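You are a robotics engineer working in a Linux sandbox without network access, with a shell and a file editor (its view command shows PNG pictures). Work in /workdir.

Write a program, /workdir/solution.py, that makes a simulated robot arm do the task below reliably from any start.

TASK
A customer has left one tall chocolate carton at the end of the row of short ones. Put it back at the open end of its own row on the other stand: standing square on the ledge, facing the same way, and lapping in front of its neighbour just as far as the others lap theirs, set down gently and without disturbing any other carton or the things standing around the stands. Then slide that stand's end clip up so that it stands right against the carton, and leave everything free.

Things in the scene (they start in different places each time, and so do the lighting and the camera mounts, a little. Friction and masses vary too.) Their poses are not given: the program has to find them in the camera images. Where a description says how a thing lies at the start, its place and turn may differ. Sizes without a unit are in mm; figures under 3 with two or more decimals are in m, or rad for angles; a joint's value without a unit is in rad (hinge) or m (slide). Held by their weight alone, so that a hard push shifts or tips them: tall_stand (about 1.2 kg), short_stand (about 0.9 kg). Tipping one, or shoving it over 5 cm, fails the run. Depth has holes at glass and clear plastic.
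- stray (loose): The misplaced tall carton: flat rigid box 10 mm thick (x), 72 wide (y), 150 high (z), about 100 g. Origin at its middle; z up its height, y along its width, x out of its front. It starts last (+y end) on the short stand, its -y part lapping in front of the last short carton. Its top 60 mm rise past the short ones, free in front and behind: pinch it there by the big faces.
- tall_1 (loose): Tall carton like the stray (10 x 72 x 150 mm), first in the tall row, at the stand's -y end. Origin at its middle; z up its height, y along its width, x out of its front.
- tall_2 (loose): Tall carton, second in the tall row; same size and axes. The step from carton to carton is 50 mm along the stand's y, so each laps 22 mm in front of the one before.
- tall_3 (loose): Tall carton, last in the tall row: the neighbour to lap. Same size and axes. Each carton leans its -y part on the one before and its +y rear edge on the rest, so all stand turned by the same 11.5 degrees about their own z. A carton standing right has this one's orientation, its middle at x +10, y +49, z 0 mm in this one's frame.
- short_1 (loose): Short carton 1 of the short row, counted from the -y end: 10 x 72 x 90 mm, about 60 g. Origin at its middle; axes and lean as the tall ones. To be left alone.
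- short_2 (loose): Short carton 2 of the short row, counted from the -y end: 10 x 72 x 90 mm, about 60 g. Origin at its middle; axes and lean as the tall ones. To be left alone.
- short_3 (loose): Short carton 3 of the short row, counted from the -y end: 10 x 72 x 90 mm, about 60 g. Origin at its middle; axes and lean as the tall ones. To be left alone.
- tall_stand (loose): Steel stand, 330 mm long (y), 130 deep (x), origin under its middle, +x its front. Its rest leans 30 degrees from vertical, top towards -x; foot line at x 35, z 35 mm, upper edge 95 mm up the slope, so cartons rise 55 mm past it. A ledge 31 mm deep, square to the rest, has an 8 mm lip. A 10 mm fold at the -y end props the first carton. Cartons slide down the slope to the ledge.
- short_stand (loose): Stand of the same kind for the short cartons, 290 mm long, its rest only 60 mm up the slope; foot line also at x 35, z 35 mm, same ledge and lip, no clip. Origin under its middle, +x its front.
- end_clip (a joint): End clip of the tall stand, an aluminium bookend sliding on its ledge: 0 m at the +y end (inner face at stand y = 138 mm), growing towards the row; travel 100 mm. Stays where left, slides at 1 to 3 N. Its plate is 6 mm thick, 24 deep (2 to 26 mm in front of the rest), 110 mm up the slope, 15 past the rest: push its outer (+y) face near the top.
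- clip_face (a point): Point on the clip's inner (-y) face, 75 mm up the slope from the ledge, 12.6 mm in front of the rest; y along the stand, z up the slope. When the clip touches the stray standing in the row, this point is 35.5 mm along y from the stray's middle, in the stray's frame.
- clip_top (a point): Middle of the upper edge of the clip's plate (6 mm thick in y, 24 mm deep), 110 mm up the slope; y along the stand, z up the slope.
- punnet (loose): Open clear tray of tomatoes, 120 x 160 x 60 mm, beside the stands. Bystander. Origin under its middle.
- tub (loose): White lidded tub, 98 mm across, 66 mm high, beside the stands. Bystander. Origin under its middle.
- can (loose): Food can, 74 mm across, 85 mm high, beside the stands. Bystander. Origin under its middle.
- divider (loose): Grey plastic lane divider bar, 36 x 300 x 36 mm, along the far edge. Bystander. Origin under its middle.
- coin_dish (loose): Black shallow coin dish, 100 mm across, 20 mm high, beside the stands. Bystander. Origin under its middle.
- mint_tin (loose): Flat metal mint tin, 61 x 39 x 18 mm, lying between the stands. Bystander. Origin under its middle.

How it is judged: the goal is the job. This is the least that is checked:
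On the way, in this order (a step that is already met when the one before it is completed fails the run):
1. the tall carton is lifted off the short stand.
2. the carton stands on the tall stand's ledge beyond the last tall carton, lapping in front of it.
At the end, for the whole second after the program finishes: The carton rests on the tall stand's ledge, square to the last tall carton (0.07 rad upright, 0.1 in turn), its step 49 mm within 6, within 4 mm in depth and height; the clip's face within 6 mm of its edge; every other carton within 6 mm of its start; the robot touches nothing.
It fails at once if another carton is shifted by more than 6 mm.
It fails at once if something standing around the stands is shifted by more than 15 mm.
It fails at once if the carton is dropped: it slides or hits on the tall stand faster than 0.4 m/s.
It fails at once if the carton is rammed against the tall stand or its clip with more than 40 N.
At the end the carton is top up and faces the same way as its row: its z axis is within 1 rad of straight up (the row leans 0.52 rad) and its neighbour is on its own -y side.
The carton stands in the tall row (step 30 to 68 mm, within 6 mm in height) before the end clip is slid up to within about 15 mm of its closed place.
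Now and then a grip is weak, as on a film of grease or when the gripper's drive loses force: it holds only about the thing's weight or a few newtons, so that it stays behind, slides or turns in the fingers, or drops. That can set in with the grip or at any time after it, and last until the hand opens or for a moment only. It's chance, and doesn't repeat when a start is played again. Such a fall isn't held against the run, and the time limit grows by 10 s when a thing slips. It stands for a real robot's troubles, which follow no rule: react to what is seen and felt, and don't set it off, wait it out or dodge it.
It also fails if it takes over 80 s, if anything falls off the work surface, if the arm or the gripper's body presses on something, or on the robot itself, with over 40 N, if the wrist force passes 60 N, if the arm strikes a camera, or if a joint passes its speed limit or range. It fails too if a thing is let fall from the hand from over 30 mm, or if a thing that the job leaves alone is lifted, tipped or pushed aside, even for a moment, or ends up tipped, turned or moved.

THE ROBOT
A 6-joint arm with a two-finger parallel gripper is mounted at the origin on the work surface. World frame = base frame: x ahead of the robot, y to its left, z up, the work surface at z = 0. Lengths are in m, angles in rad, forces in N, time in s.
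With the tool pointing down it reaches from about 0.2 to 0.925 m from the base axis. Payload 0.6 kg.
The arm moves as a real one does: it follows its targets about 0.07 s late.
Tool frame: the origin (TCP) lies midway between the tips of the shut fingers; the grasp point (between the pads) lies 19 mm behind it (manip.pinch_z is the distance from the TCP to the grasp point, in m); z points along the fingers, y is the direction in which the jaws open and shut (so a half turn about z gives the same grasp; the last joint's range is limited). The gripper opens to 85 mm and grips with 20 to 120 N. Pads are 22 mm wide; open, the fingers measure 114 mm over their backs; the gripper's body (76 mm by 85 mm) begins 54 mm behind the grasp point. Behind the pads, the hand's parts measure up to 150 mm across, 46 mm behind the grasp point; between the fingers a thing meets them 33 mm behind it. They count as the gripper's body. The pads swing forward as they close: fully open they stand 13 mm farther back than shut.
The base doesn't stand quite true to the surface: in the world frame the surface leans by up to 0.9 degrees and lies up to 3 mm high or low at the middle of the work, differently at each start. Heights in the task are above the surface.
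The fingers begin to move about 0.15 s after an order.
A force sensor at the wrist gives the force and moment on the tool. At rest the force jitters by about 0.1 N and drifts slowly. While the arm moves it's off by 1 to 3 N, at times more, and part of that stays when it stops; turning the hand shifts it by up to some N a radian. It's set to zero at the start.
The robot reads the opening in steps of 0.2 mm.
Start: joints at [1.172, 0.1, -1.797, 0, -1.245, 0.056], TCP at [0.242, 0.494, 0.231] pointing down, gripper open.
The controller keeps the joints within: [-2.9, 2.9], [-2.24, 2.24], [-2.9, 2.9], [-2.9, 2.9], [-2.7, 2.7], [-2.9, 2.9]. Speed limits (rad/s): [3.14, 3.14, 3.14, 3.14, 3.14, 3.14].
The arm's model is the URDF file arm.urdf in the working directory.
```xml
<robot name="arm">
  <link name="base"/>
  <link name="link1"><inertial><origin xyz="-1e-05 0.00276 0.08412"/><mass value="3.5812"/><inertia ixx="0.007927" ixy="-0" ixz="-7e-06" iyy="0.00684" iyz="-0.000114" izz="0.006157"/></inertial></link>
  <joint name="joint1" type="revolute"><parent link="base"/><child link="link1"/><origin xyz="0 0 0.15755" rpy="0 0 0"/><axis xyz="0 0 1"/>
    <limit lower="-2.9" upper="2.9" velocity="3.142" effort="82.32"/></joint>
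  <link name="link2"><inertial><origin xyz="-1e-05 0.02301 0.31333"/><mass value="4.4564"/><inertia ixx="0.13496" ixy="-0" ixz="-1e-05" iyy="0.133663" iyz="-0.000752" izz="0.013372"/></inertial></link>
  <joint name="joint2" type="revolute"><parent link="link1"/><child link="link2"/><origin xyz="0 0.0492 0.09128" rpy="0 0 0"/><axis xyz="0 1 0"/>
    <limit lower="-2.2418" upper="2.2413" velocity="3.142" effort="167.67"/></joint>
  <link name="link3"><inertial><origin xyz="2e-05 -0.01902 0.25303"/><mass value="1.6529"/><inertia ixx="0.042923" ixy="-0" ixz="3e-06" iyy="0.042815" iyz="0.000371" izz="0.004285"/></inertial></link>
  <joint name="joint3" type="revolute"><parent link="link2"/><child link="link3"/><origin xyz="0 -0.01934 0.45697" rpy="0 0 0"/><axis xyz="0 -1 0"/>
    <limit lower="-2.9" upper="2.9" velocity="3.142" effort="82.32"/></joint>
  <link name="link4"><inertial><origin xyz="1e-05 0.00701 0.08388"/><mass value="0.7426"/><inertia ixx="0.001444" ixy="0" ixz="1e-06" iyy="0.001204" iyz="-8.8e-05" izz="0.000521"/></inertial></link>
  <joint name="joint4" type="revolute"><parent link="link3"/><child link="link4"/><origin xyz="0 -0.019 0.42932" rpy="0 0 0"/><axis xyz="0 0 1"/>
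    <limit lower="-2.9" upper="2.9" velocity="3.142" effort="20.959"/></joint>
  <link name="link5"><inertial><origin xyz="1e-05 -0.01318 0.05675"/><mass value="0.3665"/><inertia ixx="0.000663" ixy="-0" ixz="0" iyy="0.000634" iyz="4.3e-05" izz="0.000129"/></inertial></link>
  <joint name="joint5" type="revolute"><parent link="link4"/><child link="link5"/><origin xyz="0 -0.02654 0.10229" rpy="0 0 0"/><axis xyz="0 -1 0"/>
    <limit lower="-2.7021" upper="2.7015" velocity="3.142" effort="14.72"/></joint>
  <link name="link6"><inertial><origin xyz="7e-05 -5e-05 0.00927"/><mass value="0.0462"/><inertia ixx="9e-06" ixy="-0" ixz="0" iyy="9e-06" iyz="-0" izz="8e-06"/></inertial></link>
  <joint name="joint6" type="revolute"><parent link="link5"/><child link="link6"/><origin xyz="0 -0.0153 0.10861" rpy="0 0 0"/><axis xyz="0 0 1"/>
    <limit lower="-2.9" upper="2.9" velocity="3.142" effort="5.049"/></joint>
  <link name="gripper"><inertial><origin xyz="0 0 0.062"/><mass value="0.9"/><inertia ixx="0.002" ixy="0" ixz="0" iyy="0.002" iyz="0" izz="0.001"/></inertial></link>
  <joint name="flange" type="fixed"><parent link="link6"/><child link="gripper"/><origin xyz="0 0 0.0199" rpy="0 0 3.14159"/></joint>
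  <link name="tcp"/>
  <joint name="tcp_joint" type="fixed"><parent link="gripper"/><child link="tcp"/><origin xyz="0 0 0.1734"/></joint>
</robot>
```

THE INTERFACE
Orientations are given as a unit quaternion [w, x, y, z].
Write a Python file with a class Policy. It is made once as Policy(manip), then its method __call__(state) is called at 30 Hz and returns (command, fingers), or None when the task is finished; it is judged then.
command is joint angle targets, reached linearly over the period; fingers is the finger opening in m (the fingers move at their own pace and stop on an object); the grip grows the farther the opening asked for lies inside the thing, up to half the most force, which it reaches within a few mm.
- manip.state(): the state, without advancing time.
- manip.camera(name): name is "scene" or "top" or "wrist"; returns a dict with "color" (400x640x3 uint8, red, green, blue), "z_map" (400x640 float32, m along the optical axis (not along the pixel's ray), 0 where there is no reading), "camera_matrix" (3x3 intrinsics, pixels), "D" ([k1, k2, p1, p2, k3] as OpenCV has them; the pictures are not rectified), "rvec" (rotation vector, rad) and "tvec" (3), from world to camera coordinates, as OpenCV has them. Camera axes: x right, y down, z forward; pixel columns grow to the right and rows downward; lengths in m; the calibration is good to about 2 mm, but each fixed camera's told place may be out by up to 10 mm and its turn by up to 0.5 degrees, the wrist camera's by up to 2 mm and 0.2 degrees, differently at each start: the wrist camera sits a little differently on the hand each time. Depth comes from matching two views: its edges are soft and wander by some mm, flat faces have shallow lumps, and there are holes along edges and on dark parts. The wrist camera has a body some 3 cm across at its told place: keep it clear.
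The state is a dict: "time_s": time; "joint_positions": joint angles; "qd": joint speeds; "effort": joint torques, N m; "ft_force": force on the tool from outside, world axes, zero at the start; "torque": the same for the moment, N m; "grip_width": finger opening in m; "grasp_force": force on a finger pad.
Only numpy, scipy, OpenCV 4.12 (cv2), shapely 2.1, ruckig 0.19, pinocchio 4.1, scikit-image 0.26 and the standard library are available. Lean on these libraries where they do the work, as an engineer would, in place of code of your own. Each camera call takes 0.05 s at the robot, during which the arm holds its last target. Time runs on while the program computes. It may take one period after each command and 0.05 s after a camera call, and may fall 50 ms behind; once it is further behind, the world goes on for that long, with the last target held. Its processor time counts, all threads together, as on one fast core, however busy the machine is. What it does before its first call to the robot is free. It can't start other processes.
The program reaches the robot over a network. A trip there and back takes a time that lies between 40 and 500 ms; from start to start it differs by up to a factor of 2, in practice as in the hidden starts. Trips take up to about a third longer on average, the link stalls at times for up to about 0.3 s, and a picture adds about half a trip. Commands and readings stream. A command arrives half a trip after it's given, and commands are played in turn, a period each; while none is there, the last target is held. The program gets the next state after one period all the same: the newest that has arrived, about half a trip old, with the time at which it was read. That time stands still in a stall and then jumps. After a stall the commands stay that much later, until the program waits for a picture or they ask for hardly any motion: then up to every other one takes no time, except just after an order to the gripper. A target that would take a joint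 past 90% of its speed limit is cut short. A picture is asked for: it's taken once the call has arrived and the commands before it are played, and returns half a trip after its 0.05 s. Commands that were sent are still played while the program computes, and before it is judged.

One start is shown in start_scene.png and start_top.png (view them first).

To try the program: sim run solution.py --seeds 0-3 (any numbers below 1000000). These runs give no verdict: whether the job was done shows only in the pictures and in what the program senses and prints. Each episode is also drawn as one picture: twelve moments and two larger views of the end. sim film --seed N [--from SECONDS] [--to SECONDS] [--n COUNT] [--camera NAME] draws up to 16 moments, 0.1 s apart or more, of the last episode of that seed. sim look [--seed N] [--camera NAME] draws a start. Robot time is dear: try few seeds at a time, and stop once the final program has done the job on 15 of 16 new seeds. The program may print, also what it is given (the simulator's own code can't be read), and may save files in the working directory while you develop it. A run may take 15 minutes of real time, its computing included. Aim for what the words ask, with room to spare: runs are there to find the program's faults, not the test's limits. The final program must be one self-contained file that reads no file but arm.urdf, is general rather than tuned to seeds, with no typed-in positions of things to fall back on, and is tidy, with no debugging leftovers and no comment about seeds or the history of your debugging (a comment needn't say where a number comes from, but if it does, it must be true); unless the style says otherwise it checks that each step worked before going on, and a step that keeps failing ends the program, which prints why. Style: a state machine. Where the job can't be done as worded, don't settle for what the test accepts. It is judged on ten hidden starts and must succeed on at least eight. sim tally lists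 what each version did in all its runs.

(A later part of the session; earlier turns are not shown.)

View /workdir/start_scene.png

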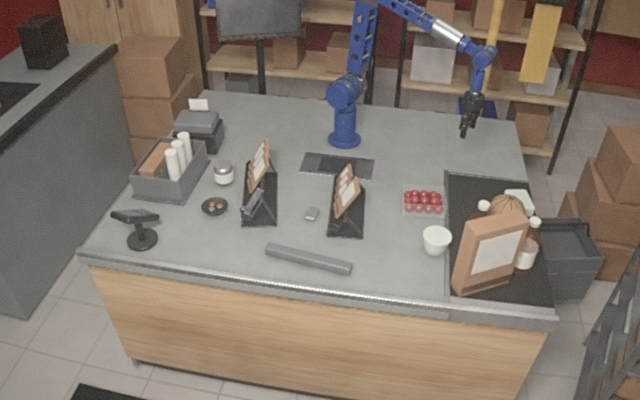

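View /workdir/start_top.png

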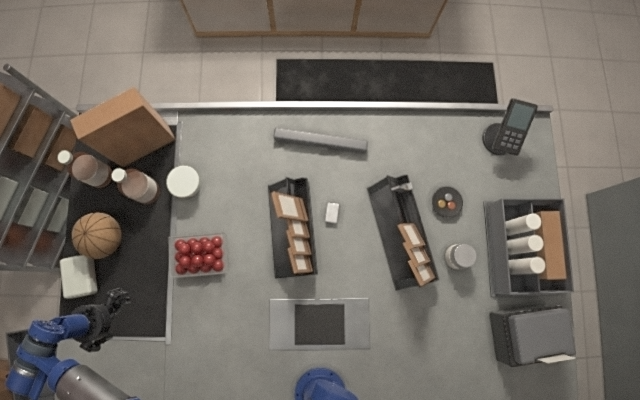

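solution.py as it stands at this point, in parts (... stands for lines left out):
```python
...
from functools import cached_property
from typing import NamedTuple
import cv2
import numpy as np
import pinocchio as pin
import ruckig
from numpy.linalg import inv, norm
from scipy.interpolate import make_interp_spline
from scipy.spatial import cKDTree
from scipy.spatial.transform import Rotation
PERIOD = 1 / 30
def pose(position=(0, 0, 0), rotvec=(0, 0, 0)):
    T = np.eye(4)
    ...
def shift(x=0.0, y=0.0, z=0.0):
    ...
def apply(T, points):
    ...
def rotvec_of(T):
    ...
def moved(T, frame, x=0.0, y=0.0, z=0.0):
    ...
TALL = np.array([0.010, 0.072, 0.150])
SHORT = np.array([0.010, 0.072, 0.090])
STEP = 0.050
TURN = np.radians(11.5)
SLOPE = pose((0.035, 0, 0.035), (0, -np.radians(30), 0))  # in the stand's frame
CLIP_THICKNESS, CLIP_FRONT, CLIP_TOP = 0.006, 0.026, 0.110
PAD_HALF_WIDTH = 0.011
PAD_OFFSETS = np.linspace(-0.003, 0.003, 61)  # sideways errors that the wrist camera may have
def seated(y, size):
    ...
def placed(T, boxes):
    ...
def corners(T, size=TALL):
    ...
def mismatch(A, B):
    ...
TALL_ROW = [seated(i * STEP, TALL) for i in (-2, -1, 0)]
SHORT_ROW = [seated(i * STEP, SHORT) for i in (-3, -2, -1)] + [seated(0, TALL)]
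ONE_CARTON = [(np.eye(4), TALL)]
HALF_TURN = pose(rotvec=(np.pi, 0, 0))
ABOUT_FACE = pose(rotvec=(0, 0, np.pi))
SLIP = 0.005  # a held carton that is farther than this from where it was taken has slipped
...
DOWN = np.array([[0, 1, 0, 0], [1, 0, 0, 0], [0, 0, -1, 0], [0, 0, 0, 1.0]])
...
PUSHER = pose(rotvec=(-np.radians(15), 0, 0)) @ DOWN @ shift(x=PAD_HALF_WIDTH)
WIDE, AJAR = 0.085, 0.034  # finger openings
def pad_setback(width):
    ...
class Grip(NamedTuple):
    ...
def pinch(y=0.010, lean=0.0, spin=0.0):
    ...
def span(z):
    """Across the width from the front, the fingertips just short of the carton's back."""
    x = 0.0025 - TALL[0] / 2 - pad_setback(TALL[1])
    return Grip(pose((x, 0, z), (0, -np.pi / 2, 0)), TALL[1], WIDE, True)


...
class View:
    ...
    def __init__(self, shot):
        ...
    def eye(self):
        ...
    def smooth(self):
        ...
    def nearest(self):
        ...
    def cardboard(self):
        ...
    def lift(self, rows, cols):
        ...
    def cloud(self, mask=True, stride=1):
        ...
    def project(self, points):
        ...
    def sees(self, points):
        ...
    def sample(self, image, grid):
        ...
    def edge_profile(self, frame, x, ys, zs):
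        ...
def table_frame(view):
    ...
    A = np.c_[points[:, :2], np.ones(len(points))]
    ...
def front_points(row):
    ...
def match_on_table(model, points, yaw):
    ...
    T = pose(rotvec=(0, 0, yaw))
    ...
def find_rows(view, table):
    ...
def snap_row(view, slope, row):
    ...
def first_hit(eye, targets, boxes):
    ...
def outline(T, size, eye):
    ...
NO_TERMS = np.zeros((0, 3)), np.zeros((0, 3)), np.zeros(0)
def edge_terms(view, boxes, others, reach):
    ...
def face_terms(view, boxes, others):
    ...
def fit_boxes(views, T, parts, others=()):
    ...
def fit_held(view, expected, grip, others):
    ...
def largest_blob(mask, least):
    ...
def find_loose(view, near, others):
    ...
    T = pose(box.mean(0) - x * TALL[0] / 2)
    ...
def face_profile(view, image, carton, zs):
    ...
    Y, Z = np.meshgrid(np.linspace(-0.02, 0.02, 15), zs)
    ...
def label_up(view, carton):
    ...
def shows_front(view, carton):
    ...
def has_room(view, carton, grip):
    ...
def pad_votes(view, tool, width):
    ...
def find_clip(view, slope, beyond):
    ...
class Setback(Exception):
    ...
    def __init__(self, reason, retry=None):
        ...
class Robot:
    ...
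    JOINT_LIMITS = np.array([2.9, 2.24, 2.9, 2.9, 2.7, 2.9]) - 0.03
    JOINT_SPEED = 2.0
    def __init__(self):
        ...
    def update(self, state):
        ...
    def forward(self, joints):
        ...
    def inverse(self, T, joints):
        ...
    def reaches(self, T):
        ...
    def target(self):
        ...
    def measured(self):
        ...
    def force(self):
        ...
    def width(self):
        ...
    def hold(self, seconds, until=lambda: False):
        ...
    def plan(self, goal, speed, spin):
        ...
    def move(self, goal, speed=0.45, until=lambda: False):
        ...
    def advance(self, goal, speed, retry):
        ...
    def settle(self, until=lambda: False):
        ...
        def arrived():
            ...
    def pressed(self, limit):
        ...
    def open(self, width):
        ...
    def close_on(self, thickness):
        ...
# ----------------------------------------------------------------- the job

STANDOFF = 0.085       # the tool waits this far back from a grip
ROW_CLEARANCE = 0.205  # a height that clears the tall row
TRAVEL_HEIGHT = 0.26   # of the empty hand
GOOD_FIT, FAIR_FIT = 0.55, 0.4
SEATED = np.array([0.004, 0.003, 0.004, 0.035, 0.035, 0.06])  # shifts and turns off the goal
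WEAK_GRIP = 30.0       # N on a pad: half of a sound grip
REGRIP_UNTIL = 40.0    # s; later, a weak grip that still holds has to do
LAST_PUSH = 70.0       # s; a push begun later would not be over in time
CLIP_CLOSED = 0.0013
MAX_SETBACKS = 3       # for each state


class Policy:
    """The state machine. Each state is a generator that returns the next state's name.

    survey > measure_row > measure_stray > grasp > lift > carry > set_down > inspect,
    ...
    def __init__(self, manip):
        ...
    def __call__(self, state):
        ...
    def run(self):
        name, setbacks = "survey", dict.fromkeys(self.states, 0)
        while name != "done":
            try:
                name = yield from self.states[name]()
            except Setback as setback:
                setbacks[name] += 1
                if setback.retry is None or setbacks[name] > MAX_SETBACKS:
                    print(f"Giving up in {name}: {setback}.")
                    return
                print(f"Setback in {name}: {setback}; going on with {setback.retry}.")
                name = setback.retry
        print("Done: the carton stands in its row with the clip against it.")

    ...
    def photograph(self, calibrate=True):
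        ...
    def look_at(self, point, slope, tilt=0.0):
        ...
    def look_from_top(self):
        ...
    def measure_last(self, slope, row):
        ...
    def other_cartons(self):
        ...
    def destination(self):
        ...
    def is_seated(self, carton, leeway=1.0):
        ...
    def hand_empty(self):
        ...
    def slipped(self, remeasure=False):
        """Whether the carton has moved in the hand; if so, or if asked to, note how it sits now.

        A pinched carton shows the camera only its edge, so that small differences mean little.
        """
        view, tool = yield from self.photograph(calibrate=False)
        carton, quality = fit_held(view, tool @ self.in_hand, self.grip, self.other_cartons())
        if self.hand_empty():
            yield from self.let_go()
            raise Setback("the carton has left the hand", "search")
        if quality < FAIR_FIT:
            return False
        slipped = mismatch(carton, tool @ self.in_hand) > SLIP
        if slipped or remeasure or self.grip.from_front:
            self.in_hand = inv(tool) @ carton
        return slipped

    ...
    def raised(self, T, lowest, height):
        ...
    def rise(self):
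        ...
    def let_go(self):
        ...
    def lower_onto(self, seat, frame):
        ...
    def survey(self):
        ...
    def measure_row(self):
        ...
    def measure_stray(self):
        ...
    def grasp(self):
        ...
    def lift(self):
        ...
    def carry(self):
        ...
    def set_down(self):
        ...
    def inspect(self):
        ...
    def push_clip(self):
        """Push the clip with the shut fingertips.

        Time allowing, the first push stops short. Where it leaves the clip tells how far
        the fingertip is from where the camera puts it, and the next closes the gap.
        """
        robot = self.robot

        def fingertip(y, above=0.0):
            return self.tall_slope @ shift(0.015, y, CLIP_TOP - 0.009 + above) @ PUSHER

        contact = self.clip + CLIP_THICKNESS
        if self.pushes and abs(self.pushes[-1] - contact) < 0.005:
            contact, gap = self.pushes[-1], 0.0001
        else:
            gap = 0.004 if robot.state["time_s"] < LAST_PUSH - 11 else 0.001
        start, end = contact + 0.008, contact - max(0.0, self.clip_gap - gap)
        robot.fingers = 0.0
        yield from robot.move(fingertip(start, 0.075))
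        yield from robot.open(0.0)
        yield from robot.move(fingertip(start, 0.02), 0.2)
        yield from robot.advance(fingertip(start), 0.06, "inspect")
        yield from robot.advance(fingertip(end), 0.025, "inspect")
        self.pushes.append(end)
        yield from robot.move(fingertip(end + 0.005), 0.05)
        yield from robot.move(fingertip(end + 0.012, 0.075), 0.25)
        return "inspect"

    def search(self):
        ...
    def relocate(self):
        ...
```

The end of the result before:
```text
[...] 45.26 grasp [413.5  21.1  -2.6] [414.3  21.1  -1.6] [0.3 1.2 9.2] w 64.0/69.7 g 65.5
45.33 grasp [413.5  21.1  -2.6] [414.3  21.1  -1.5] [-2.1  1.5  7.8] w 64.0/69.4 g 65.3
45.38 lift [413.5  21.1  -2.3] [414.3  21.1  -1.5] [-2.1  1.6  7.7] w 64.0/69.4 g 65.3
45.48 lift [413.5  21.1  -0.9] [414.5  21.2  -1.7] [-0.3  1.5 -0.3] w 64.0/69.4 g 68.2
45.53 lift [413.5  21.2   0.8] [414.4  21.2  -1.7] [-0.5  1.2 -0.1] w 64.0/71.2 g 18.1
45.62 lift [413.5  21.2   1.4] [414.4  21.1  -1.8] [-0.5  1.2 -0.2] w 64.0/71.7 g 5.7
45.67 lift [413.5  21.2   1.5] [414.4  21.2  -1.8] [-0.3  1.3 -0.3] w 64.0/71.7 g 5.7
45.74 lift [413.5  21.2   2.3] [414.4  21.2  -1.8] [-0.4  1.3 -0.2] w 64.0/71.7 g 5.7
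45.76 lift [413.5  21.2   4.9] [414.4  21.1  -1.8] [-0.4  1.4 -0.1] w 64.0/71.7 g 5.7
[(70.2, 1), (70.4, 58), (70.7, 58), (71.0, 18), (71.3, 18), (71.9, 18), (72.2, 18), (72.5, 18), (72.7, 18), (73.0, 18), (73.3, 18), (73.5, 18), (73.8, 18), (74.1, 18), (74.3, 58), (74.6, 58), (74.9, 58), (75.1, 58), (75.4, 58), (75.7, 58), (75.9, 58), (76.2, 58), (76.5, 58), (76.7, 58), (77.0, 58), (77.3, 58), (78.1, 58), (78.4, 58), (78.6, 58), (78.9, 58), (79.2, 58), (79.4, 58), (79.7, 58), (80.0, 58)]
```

```bash
cd /workdir; python3 - <<'E'
import pickle,glob
for p in sorted(glob.glob('data/r_*')):
    L=pickle.load(open(p,'rb'));o=[];last=None
    for n,st,r in L['st']:
        if n in('lift','carry','set_down') and r and r[1] not in (.034,.085):
            k=(n,int(round(st['grasp_force']/12)))
            if k!=last: o.append('%s%.1f:%.0f'%(n[0],st['time_s'],st['grasp_force']))
            last=k
    print(p[-8:],*o)
E
```

```text
6873.pkl l13.0:58 c14.0:58 s18.5:58
0962.pkl l14.1:58 c14.9:58 s19.4:58
0971.pkl l13.1:58 l13.4:24 l13.4:10 l13.7:58 c14.1:58 s18.0:58
0972.pkl l13.1:58 c14.1:58 s18.6:58
1021.pkl l14.4:58 c15.3:58 s19.9:58
1872.pkl l13.2:58 c14.2:58 c16.4:21 c16.5:0
0230.pkl l13.2:58 l13.6:0 c14.2:0 c14.8:59 s18.2:59
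0380.pkl l13.9:58 c14.8:58 s19.2:58 s20.4:0 s20.8:31 s20.8:58 l38.3:58 c39.3:58 s42.6:58
5930.pkl l13.7:58 c14.7:58 s19.0:58
5951.pkl l13.4:58 c14.4:58 s19.1:58 l33.6:58 c34.6:58 s37.7:58
5957.pkl l13.1:58 c14.1:58 s18.1:58
5968.pkl l13.7:58 l14.1:44 l14.2:22 l14.3:18 l27.1:58 l27.2:44 l27.3:14 l27.3:4 l39.9:58 c40.9:58 s44.9:58
4429.pkl l13.3:58 c14.3:58 s18.5:58
5357.pkl l14.0:58 l14.0:26 l14.1:17 l27.3:58 c28.3:58 s32.5:58
4541.pkl l13.3:58 l13.4:24 l13.5:17 c14.3:17 s18.8:17
3817.pkl
9993.pkl l12.9:58 c13.9:58 c16.6:21 c16.6:1 l28.6:58 c29.6:58 s33.5:58
3925.pkl l13.4:58 l13.5:10 l13.6:4 l23.5:58 c24.5:58 c26.5:0
0123.pkl l13.2:58 c14.2:58 c15.6:35 c15.7:26 c16.4:0 l29.8:66 c30.9:68 s35.4:68
2871.pkl l13.4:58 c14.4:58 c16.4:21 c16.5:0 l29.2:68 l29.3:36 l29.3:11 l29.4:6 l45.3:65 l45.5:68 l45.5:58 l45.5:18 l45.6:8 l45.6:6 l46.0:62 l46.1:67 c46.4:68 s53.4:68 l70.4:58 l70.8:44 l70.9:22 c71.4:18 c74.1:58 s77.4:58
```

```bash
cd /workdir; python3 - <<'E'
s=open('solution.py').read()
def rep(a,b):
    global s
    assert s.count(a)==1,a
    s=s.replace(a,b)
rep("x = 0.0025 - TALL[0]","x = 0.0015 - TALL[0]")
rep("else 0.001\n","else 0.0018\n")
rep("MAX_SETBACKS = 3 ","MAX_SETBACKS = 4 ")
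rep('''        slipped = mismatch(carton, tool @ self.in_hand) > SLIP
''','''        if not self.grip.from_front:
            carton = moved(carton, tool, x=-EDGE_ON_BIAS)
        slipped = mismatch(carton, tool @ self.in_hand) > SLIP
''')
rep("WEAK_GRIP =","EDGE_ON_BIAS = 0.0012  # a carton seen edge-on measures about this much too near the camera\nWEAK_GRIP =")
rep('''        print("Done: the carton stands in its row with the clip against it.")''','''        step = (inv(self.tall_slope) @ self.stray)[1, 3]
        print(f"Done: the carton stands in its row at a step of {step * 1000:.1f} mm,",
              f"the clip {max(0.0, self.clip_gap) * 1000:.1f} mm from it.")''')
open('solution.py','w').write(s)
E
sed -n '1,110p;/^# -* motion/,$p' solution.py; awk 'length>110{print FILENAME":"FNR": "length}' solution.py
```

```text
"""Return the stray tall carton to its row, then slide the end clip up to it.

The top camera finds the two rows; the wrist camera measures the cartons by
fitting boxes of the known size to their outlines and depth. A state machine
(Policy) does the job, and each state checks its own result.

Poses are 4x4 matrices, lengths are in m. A row's "slope frame" lies on the
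foot line of its stand, level with the middle of the row's last carton: x out
of the rest, y along the stand, z up the slope.
"""
from functools import cached_property
from typing import NamedTuple

import cv2
import numpy as np
import pinocchio as pin
import ruckig
from numpy.linalg import inv, norm
from scipy.interpolate import make_interp_spline
from scipy.spatial import cKDTree
from scipy.spatial.transform import Rotation

PERIOD = 1 / 30


# ---------------------------------------------------------------- geometry

def pose(position=(0, 0, 0), rotvec=(0, 0, 0)):
    T = np.eye(4)
    T[:3, :3] = Rotation.from_rotvec(rotvec).as_matrix()
    T[:3, 3] = position
    return T


def shift(x=0.0, y=0.0, z=0.0):
    return pose((x, y, z))


def apply(T, points):
    return np.asarray(points) @ T[:3, :3].T + T[:3, 3]


def rotvec_of(T):
    return Rotation.from_matrix(T[:3, :3]).as_rotvec()


def moved(T, frame, x=0.0, y=0.0, z=0.0):
    """T moved along the axes of another frame."""
    return pose(frame[:3, :3] @ (x, y, z)) @ T


TALL = np.array([0.010, 0.072, 0.150])
SHORT = np.array([0.010, 0.072, 0.090])
STEP = 0.050
TURN = np.radians(11.5)
SLOPE = pose((0.035, 0, 0.035), (0, -np.radians(30), 0))  # in the stand's frame
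CLIP_THICKNESS, CLIP_FRONT, CLIP_TOP = 0.006, 0.026, 0.110
PAD_HALF_WIDTH = 0.011
PAD_OFFSETS = np.linspace(-0.003, 0.003, 61)  # sideways errors that the wrist camera may have


def seated(y, size):
    """A carton standing in a row, in the slope frame: the box (pose, size)."""
    x = size[0] / 2 * np.cos(TURN) + size[1] / 2 * np.sin(TURN)
    return pose((x, y, size[2] / 2), (0, 0, TURN)), size


def placed(T, boxes):
    return [(T @ A, size) for A, size in boxes]


def corners(T, size=TALL):
    return apply(T, (np.array(list(np.ndindex(2, 2, 2))) - 0.5) * size)


def mismatch(A, B):
    """Farthest that a tall carton's corner lies apart in the two poses."""
    return norm(corners(A) - corners(B), axis=1).max()


TALL_ROW = [seated(i * STEP, TALL) for i in (-2, -1, 0)]
SHORT_ROW = [seated(i * STEP, SHORT) for i in (-3, -2, -1)] + [seated(0, TALL)]
ONE_CARTON = [(np.eye(4), TALL)]
HALF_TURN = pose(rotvec=(np.pi, 0, 0))
ABOUT_FACE = pose(rotvec=(0, 0, np.pi))
SLIP = 0.005  # a held carton that is farther than this from where it was taken has slipped

# The tool pointing down a frame's z, jaws along its x, the camera on its +y side.
DOWN = np.array([[0, 1, 0, 0], [1, 0, 0, 0], [0, 0, -1, 0], [0, 0, 0, 1.0]])
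# The shut fingers lean away from the row to push the clip, so that only their tips lead.
PUSHER = pose(rotvec=(-np.radians(15), 0, 0)) @ DOWN @ shift(x=PAD_HALF_WIDTH)
WIDE, AJAR = 0.085, 0.034  # finger openings


def pad_setback(width):
    """About how far the fingertips stand behind the TCP at an opening."""
    return 0.013 * (width / WIDE) ** 2


class Grip(NamedTuple):
    """A way to hold the carton."""
    tool: np.ndarray  # the tool in the carton's frame
    thickness: float  # of the carton between the pads
    opening: float    # to come and go with
    from_front: bool


def pinch(y=0.010, lean=0.0, spin=0.0):
    """By the big faces from the top; off centre, so that the rear pad misses the neighbour."""
    pads = pose((0, y, TALL[2] / 2 - 0.020), (lean, 0, 0))
# ------------------------------------------------------------------ motion

class Setback(Exception):
    """A step did not work; `retry` names the state to go on from, None to give up."""

    def __init__(self, reason, retry=None):
        super().__init__(reason)
        self.retry = retry


class Robot:
    """Arm and gripper. The motions are generators that yield one command a period."""

    JOINT_LIMITS = np.array([2.9, 2.24, 2.9, 2.9, 2.7, 2.9]) - 0.03
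    JOINT_SPEED = 2.0

    def __init__(self):
        self.model = pin.buildModelFromUrdf("arm.urdf")
        self.data = self.model.createData()
        self.tcp = self.model.getFrameId("tcp")
        self.state = self.joints = self.fingers = None

    def update(self, state):
        self.state = state
        if self.joints is None:
            self.joints, self.fingers = np.array(state["joint_positions"]), state["grip_width"]

    def forward(self, joints):
        pin.framesForwardKinematics(self.model, self.data, np.asarray(joints))
        return self.data.oMf[self.tcp].homogeneous.copy()

    def inverse(self, T, joints):
        """The joints near the given ones that put the tool at T, or None."""
        for _ in range(100):
            error = pin.log6(pin.SE3(inv(self.forward(joints)) @ T)).vector
            if np.abs(error).max() < 1e-6:
                return joints if (np.abs(joints) < self.JOINT_LIMITS).all() else None
            J = pin.computeFrameJacobian(self.model, self.data, joints, self.tcp)
            step = J.T @ np.linalg.solve(J @ J.T + 1e-5 * np.eye(6), error)
            joints = joints + step * min(1, 0.3 / np.abs(step).max())
        return None

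    def reaches(self, T):
        """Whether the tool can get to T with the wrist bent the way it is."""
        solutions = (self.inverse(T, np.r_[self.joints[:5], last]) for last in (0.0, -2.0, 2.0))
        return any(joints is not None and joints[4] * self.joints[4] > 0 for joints in solutions)

    @property
    def target(self):
        return self.forward(self.joints)

    @property
    def measured(self):
        return self.forward(self.state["joint_positions"])

    @property
    def force(self):
        return np.array(self.state["ft_force"])

    @property
    def width(self):
        return self.state["grip_width"]

    def hold(self, seconds, until=lambda: False):
        """Keep the targets; returns whether `until` came true in time."""
        for _ in range(round(seconds / PERIOD)):
            if until():
                return True
            yield self.joints, self.fingers
        return until()

    def plan(self, goal, speed, spin):
        """Joint targets along a straight line, with an extra spin about the tool's z."""
        start = self.target
        travel, turn = goal[:3, 3] - start[:3, 3], rotvec_of(inv(start) @ goal)
        length = max(norm(travel), 0.35 * norm(turn + (0, 0, spin)), 1e-5)
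        request, timing = ruckig.InputParameter(1), ruckig.Trajectory(1)
        request.current_position, request.target_position = [0.0], [length]
        request.max_velocity, request.max_acceleration, request.max_jerk = [speed], [1.0], [5.0]
        ruckig.Ruckig(1).calculate(request, timing)
        path = [self.joints]
        for tick in range(1, int(timing.duration / PERIOD) + 2):
            share = timing.at_time(min(tick * PERIOD, timing.duration))[0][0] / length
            T = pose(share * travel) @ start @ pose(rotvec=share * turn) @ pose(rotvec=(0, 0, share * spin))
            path.append(self.inverse(T, path[-1]))
            if path[-1] is None:
                return None
        stretch = max(1.0, np.abs(np.diff(path, axis=0)).max() / PERIOD / self.JOINT_SPEED)
        ticks = np.linspace(0, len(path) - 1, int(np.ceil((len(path) - 1) * stretch)) + 1)
        return make_interp_spline(range(len(path)), path, k=1)(ticks[1:])

    def move(self, goal, speed=0.45, until=lambda: False):
        """Take the tool straight to the goal; returns whether `until` stopped it."""
        path = self.plan(goal, speed, 0.0)
        twist = rotvec_of(inv(self.target) @ goal)[2]
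        if path is None and abs(twist) > 0.5:  # the last joint may have to go the long way round
            path = self.plan(goal, speed, -2 * np.pi * np.sign(twist))
        if path is None:
            raise Setback("a pose is out of the arm's reach")
        for joints in path:
            if until():
                return True
            self.joints = joints
            yield self.joints, self.fingers
        return False

    def advance(self, goal, speed, retry):
        """Move to the goal and come to rest; back out again if something is in the way."""
        start, blocked = self.target, self.pressed(12.0)
        if (yield from self.move(goal, speed, blocked)) or (yield from self.settle(blocked)):
            yield from self.move(start, 0.1)
            raise Setback("something is in the way", retry)

    def settle(self, until=lambda: False):
        """Wait until the readings show the arm at rest at its target."""
        def arrived():
            lag = np.abs(self.state["joint_positions"] - self.joints).max()
            return lag < 0.003 and np.abs(self.state["qd"]).max() < 0.006
        yield from self.hold(1.5, lambda: until() or arrived())
        return until()

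    def pressed(self, limit):
        """A test that comes true once the wrist force has changed by the limit."""
        baseline = self.force
        return lambda: norm(self.force - baseline) > limit

    def open(self, width):
        self.fingers = width
        if not (yield from self.hold(3.0, lambda: abs(self.width - width) < 0.003)):
            raise Setback("the fingers don't reach the opening asked for")

    def close_on(self, thickness):
        """Close slowly on a thing, then squeeze; returns whether it is between the pads."""
        for self.fingers in np.linspace(thickness + 0.008, thickness - 0.008, 16):
            yield self.joints, self.fingers
        yield from self.hold(1.2, lambda: self.state["grasp_force"] > 20 and self.width < thickness + 0.002)
        yield from self.hold(0.2)
        return abs(self.width - thickness) < 0.003


# ----------------------------------------------------------------- the job

STANDOFF = 0.085       # the tool waits this far back from a grip
ROW_CLEARANCE = 0.205  # a height that clears the tall row
TRAVEL_HEIGHT = 0.26   # of the empty hand
GOOD_FIT, FAIR_FIT = 0.55, 0.4
SEATED = np.array([0.004, 0.003, 0.004, 0.035, 0.035, 0.06])  # shifts and turns off the goal
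EDGE_ON_BIAS = 0.0012  # a carton seen edge-on measures about this much too near the camera
WEAK_GRIP = 30.0       # N on a pad: half of a sound grip
REGRIP_UNTIL = 40.0    # s; later, a weak grip that still holds has to do
LAST_PUSH = 70.0       # s; a push begun later would not be over in time
CLIP_CLOSED = 0.0013
MAX_SETBACKS = 4       # for each state


class Policy:
    """The state machine. Each state is a generator that returns the next state's name.

    survey > measure_row > measure_stray > grasp > lift > carry > set_down > inspect,
    then push_clip > inspect until the clip is closed. A carton that has slipped or
    fallen is taken up again by way of relocate, after search if it may be anywhere.
    """

    def __init__(self, manip):
        self.manip, self.robot = manip, Robot()
        self.states = {state.__name__: state for state in (
            self.survey, self.measure_row, self.measure_stray, self.grasp, self.lift, self.carry,
            self.set_down, self.inspect, self.push_clip, self.search, self.relocate)}
        self.home = self.mount = None  # the tool at the start; the wrist camera on it, as told
        self.votes = 0.0               # on the sideways error of that mount
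        self.overview = self.table = self.tall_slope = self.short_slope = None
        self.stray = self.goal = None  # where the carton last stood free, and where it belongs
        self.old_place = None          # where it stood at the start
        self.parking = False           # it is held back to front, and is bound for its old place
        self.grip = self.in_hand = None
        self.clip = self.clip_gap = None
        self.pushes = []               # where each push left the fingertip, along the stand
        self.commands = self.run()

    def __call__(self, state):
        self.robot.update(state)
        return next(self.commands, None)

    def run(self):
        name, setbacks = "survey", dict.fromkeys(self.states, 0)
        while name != "done":
            try:
                name = yield from self.states[name]()
            except Setback as setback:
                setbacks[name] += 1
                if setback.retry is None or setbacks[name] > MAX_SETBACKS:
                    print(f"Giving up in {name}: {setback}.")
                    return
                print(f"Setback in {name}: {setback}; going on with {setback.retry}.")
                name = setback.retry
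        step = (inv(self.tall_slope) @ self.stray)[1, 3]
        print(f"Done: the carton stands in its row at a step of {step * 1000:.1f} mm,",
              f"the clip {max(0.0, self.clip_gap) * 1000:.1f} mm from it.")

    # -- looking

    def photograph(self, calibrate=True):
        """A wrist view from rest, rid of the camera's sideways error; and the tool's pose in it."""
        robot = self.robot
        yield from robot.hold(0.25)
        view = View(self.manip.camera("wrist"))
        robot.update(self.manip.state())
        if self.mount is None:
            self.home, self.mount = robot.target, inv(robot.measured) @ view.T
        tool = view.T @ inv(self.mount)
        if calibrate:
            self.votes += pad_votes(view, tool, robot.width)
        view.T = moved(view.T, tool, y=-PAD_OFFSETS[np.argmax(self.votes)])
        return view, tool

    def look_at(self, point, slope, tilt=0.0):
        """View a point from above, or tilted towards the front of a stand."""
        camera = pose(point) @ pose(rotvec=rotvec_of(slope @ inv(SLOPE))) @ pose(rotvec=(0, tilt, 0))
        self.robot.fingers = WIDE
        yield from self.robot.move(camera @ shift(z=0.30) @ HALF_TURN @ inv(self.mount))
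        view, _ = yield from self.photograph()
        return view

    def look_from_top(self):
        """The top camera's view, with the arm out of the way."""
        if norm(self.robot.target - self.home) > 1e-3:
            yield from self.rise()
            yield from self.robot.move(self.home)
        return View(self.manip.camera("top"))

    def measure_last(self, slope, row):
        """Measure a row from above and from over its last carton: slope frame, that carton."""
        last = row[-1][0]
        above = yield from self.look_at(apply(slope, last[:3, 3]), slope)
        slope, quality = fit_boxes([above], snap_row(above, slope, row), row)
        if quality < GOOD_FIT:
            raise Setback("the row is not where it was expected", "survey")
        self.robot.fingers = AJAR
        yield from self.robot.move(slope @ last @ pinch().tool @ shift(z=-STANDOFF))
        close, _ = yield from self.photograph()
        slope, _ = fit_boxes([above, close], slope, row)
        carton, quality = fit_boxes([above, close], slope @ last, ONE_CARTON, placed(slope, row[:-1]))
        if quality < GOOD_FIT:
            raise Setback("the row's last carton can't be made out", "survey")
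        return slope, carton

    def other_cartons(self):
        return placed(self.tall_slope, TALL_ROW) + placed(self.short_slope, SHORT_ROW[:-1])

    def destination(self):
        """Where the carton in the hand is to go, and that stand's slope frame."""
        return (self.old_place, self.short_slope) if self.parking else (self.goal, self.tall_slope)

    def is_seated(self, carton, leeway=1.0):
        error = inv(self.goal) @ carton
        return (np.abs(np.r_[error[:3, 3], rotvec_of(error)]) < leeway * SEATED).all()

    def hand_empty(self):
        return self.robot.width < self.grip.thickness - 0.004

    def slipped(self, remeasure=False):
        """Whether the carton has moved in the hand; if so, or if asked to, note how it sits now.

        A pinched carton shows the camera only its edge, so that small differences mean little.
        """
        view, tool = yield from self.photograph(calibrate=False)
        carton, quality = fit_held(view, tool @ self.in_hand, self.grip, self.other_cartons())
        if self.hand_empty():
            yield from self.let_go()
            raise Setback("the carton has left the hand", "search")
        if quality < FAIR_FIT:
            return False
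        if not self.grip.from_front:
            carton = moved(carton, tool, x=-EDGE_ON_BIAS)
        slipped = mismatch(carton, tool @ self.in_hand) > SLIP
        if slipped or remeasure or self.grip.from_front:
            self.in_hand = inv(tool) @ carton
        return slipped

    # -- moving

    def raised(self, T, lowest, height):
        """T moved up, if need be, until the lowest of the given points is at the height."""
        return moved(T, self.table, z=max(0.0, height - apply(inv(self.table), lowest)[..., 2].min()))

    def rise(self):
        tool = self.robot.target
        yield from self.robot.move(self.raised(tool, tool[:3, 3], TRAVEL_HEIGHT))

    def let_go(self):
        """Open and back away; a hand that came from the front also has to rise past the rows."""
        yield from self.robot.open(self.grip.opening)
        yield from self.robot.move(self.robot.target @ shift(z=-STANDOFF), 0.25)
        if self.grip.from_front:
            yield from self.rise()

    def lower_onto(self, seat, frame):
        """Creep down the frame's z, from just above the seat, until the support is felt."""
        robot = self.robot
        touched = robot.pressed(1.5)
        if (yield from robot.move(moved(seat, frame, z=-0.003), 0.0025, touched)) or (
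                yield from robot.hold(0.6, touched)):
            yield from robot.move(moved(robot.measured, frame, z=0.0003), 0.02)

    # -- states

    def survey(self):
        """Find both rows with the top camera."""
        if self.mount is None:
            yield from self.photograph()
        self.overview = yield from self.look_from_top()
        self.table = table_frame(self.overview)
        rows = find_rows(self.overview, self.table)
        if rows is None:
            raise Setback("the two rows are not to be seen", "survey")
        self.tall_slope, self.short_slope = rows
        return "measure_row"

    def measure_row(self):
        """Measure the last tall carton, and from it the stray's place."""
        self.tall_slope, last = yield from self.measure_last(self.tall_slope, TALL_ROW)
        self.goal = moved(last, self.tall_slope, y=STEP)
        return "measure_stray"

    def measure_stray(self):
        """Measure the stray on the short stand."""
        self.short_slope, self.stray = yield from self.measure_last(self.short_slope, SHORT_ROW)
        self.old_place, self.grip = self.stray, pinch()
        return "grasp"

    def grasp(self):
        """Take the carton, a little towards its front so as not to press on what is behind it."""
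        robot, grip = self.robot, self.grip
        tool = self.stray @ shift(x=0.0007) @ grip.tool
        yield from robot.open(grip.opening)
        yield from robot.move(tool @ shift(z=-0.05), 0.2)
        try:
            yield from robot.advance(tool, 0.06, "relocate")
        except Setback:
            yield from self.let_go()
            raise
        if not (yield from robot.close_on(grip.thickness)):
            yield from self.let_go()
            raise Setback("the carton is not between the pads", "relocate")
        self.in_hand = inv(grip.tool)
        return "lift"

    def lift(self):
        """Lift the carton past the lip and see that it is held well; if not, put it back."""
        robot = self.robot
        yield from robot.move(moved(robot.target, self.table, z=0.004), 0.03)
        yield from robot.move(robot.target @ shift(z=-0.012), 0.06)
        slipped = yield from self.slipped()
        weak = robot.state["grasp_force"] < WEAK_GRIP and robot.state["time_s"] < REGRIP_UNTIL
        if slipped or weak:
            yield from robot.move(moved(self.stray, self.table, z=0.0015) @ inv(self.in_hand), 0.04)
            yield from robot.hold(0.2)
            yield from self.let_go()
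            raise Setback("the carton slips in the fingers" if slipped else "the grip is weak", "relocate")
        return "carry"

    def carry(self):
        """Bring the carton over the rows to just above its place."""
        robot = self.robot
        hover = moved(*self.destination(), x=0.014, z=0.04) @ inv(self.in_hand)
        over = [self.raised(tool, corners(tool @ self.in_hand), ROW_CLEARANCE) for tool in (robot.target, hover)]
        for waypoint in over + [hover]:
            if (yield from robot.move(waypoint, until=self.hand_empty)):
                yield from self.let_go()
                raise Setback("the carton has left the hand", "search")
        if (yield from self.slipped()):
            print("The carton has slipped in the fingers; allowing for it.")
        return "set_down"

    def set_down(self):
        """Lower the carton between lip and neighbour until it stands on the ledge, and let go."""
        robot, (place, slope) = self.robot, self.destination()
        seat = moved(place, slope, x=0.001) @ inv(self.in_hand)
        blocked = robot.pressed(8.0)
        for x, z, speed in ((0.002, 0.014, 0.04), (0.0005, 0.0025, 0.025)):
            if (yield from robot.move(moved(seat, slope, x=x, z=z), speed, blocked)):
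                break
        if (yield from robot.settle(blocked)):
            yield from robot.move(moved(robot.measured, slope, x=0.002, z=0.03), 0.1)
            yield from self.slipped(remeasure=True)
            raise Setback("the carton meets something above the ledge", "set_down")
        yield from self.lower_onto(seat, slope)
        yield from self.let_go()
        self.stray = place
        return "relocate" if self.parking else "inspect"

    def inspect(self):
        """Check the carton's place in the row, and measure the clip's gap to it."""
        slope = self.tall_slope
        aim = apply(self.goal, (0, TALL[1] / 2 + (0.0 if self.pushes else 0.025), 0))
        view = yield from self.look_at(aim, slope, tilt=0.35)
        carton, quality = fit_boxes([view], self.stray, ONE_CARTON, self.other_cartons())
        if quality < GOOD_FIT or not self.is_seated(carton, 1.5 if self.pushes else 1.0):
            raise Setback("the carton doesn't stand right", None if self.pushes else "relocate")
        self.stray = carton
        edge = apply(inv(slope) @ carton, (TALL[0] / 2, TALL[1] / 2, 0))[1]
        self.clip = find_clip(view, slope, edge - 0.002)
        if self.clip is None:
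            raise Setback("the clip is not to be seen", "inspect")
        self.clip_gap = self.clip - edge
        if self.clip_gap < CLIP_CLOSED:
            return "done"
        if self.pushes and self.robot.state["time_s"] > LAST_PUSH:
            raise Setback(f"the clip is {self.clip_gap * 1000:.1f} mm off, with no time for another push")
        if len(self.pushes) > 1:
            raise Setback(f"the clip is still {self.clip_gap * 1000:.1f} mm off", "push_clip")
        return "push_clip"

    def push_clip(self):
        """Push the clip with the shut fingertips.

        Time allowing, the first push stops short. Where it leaves the clip tells how far
        the fingertip is from where the camera puts it, and the next closes the gap.
        """
        robot = self.robot

        def fingertip(y, above=0.0):
            return self.tall_slope @ shift(0.015, y, CLIP_TOP - 0.009 + above) @ PUSHER

        contact = self.clip + CLIP_THICKNESS
        if self.pushes and abs(self.pushes[-1] - contact) < 0.005:
            contact, gap = self.pushes[-1], 0.0001
        else:
            gap = 0.004 if robot.state["time_s"] < LAST_PUSH - 11 else 0.0018
        start, end = contact + 0.008, contact - max(0.0, self.clip_gap - gap)
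        robot.fingers = 0.0
        yield from robot.move(fingertip(start, 0.075))
        yield from robot.open(0.0)
        yield from robot.move(fingertip(start, 0.02), 0.2)
        yield from robot.advance(fingertip(start), 0.06, "inspect")
        yield from robot.advance(fingertip(end), 0.025, "inspect")
        self.pushes.append(end)
        yield from robot.move(fingertip(end + 0.005), 0.05)
        yield from robot.move(fingertip(end + 0.012, 0.075), 0.25)
        return "inspect"

    def search(self):
        """Find a lost carton as the cardboard that the top camera did not see before."""
        view = yield from self.look_from_top()
        before = cv2.dilate(np.uint8(self.overview.cardboard), np.ones((3, 3))) > 0
        fresh = np.uint8(view.cardboard & ~before & (view.depth > 0))
        blob = largest_blob(cv2.morphologyEx(fresh, cv2.MORPH_CLOSE, np.ones((9, 9))), 120)
        if blob is None:
            self.stray = self.old_place
        else:
            self.stray = pose(np.median(view.cloud(blob), axis=0))
        return "relocate"

    def relocate(self):
        """Measure the carton near where it was last seen, and get ready to take it.

        If it shows its back, it is first stood in its old place as it is. There its
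        top is free all along, so that the hand can take it and turn it round.
        """
        robot, others = self.robot, self.other_cartons()
        aim = np.r_[self.stray[:2, 3], max(self.stray[2, 3], self.goal[2, 3])]
        view = yield from self.look_at(aim, self.tall_slope, tilt=0.2)
        guesses = [self.stray, find_loose(view, self.stray[:3, 3], others)]
        carton, quality = max((fit_boxes([view], guess, ONE_CARTON, others) for guess in guesses
                               if guess is not None), key=lambda fit: fit[1])
        if quality < GOOD_FIT:
            raise Setback("the carton is not to be seen", "search")
        self.stray = carton = label_up(view, carton)
        self.parking = not shows_front(view, carton)
        if self.parking and mismatch(carton, self.old_place) < 0.02:
            self.stray, self.parking = carton @ ABOUT_FACE, False
            grips = [pinch(0.014, lean, spin) for lean in (0.0, -0.3, 0.3) for spin in (0.0, np.pi)]
        elif self.is_seated(carton) and not self.parking:
            return "inspect"
        elif carton[2, 2] > 0.6:
            extra_lap = apply(inv(carton), self.goal[:3, 3])[1] if mismatch(carton, self.goal) < 0.05 else 0.0
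            grips = [pinch(0.010 + np.clip(extra_lap, 0.0, 0.015))]
        else:
            grips = [grip for grip in map(span, (0.036, 0.055, -0.022))
                     if carton[2, 0] > 0.6 and has_room(view, carton, grip)]
        self.grip = next((grip for grip in grips if robot.reaches(self.stray @ grip.tool)
                          and robot.reaches(self.destination()[0] @ grip.tool)), None)
        if self.grip is None:
            raise Setback("the carton lies where the hand can't take it")
        standoff = self.stray @ self.grip.tool @ shift(z=-STANDOFF)
        robot.fingers = self.grip.opening
        yield from robot.move(self.raised(standoff, standoff[:3, 3], ROW_CLEARANCE - 0.01))
        yield from robot.move(standoff, 0.25)
        return "grasp"
solution.py:365: 111
solution.py:842: 113
```

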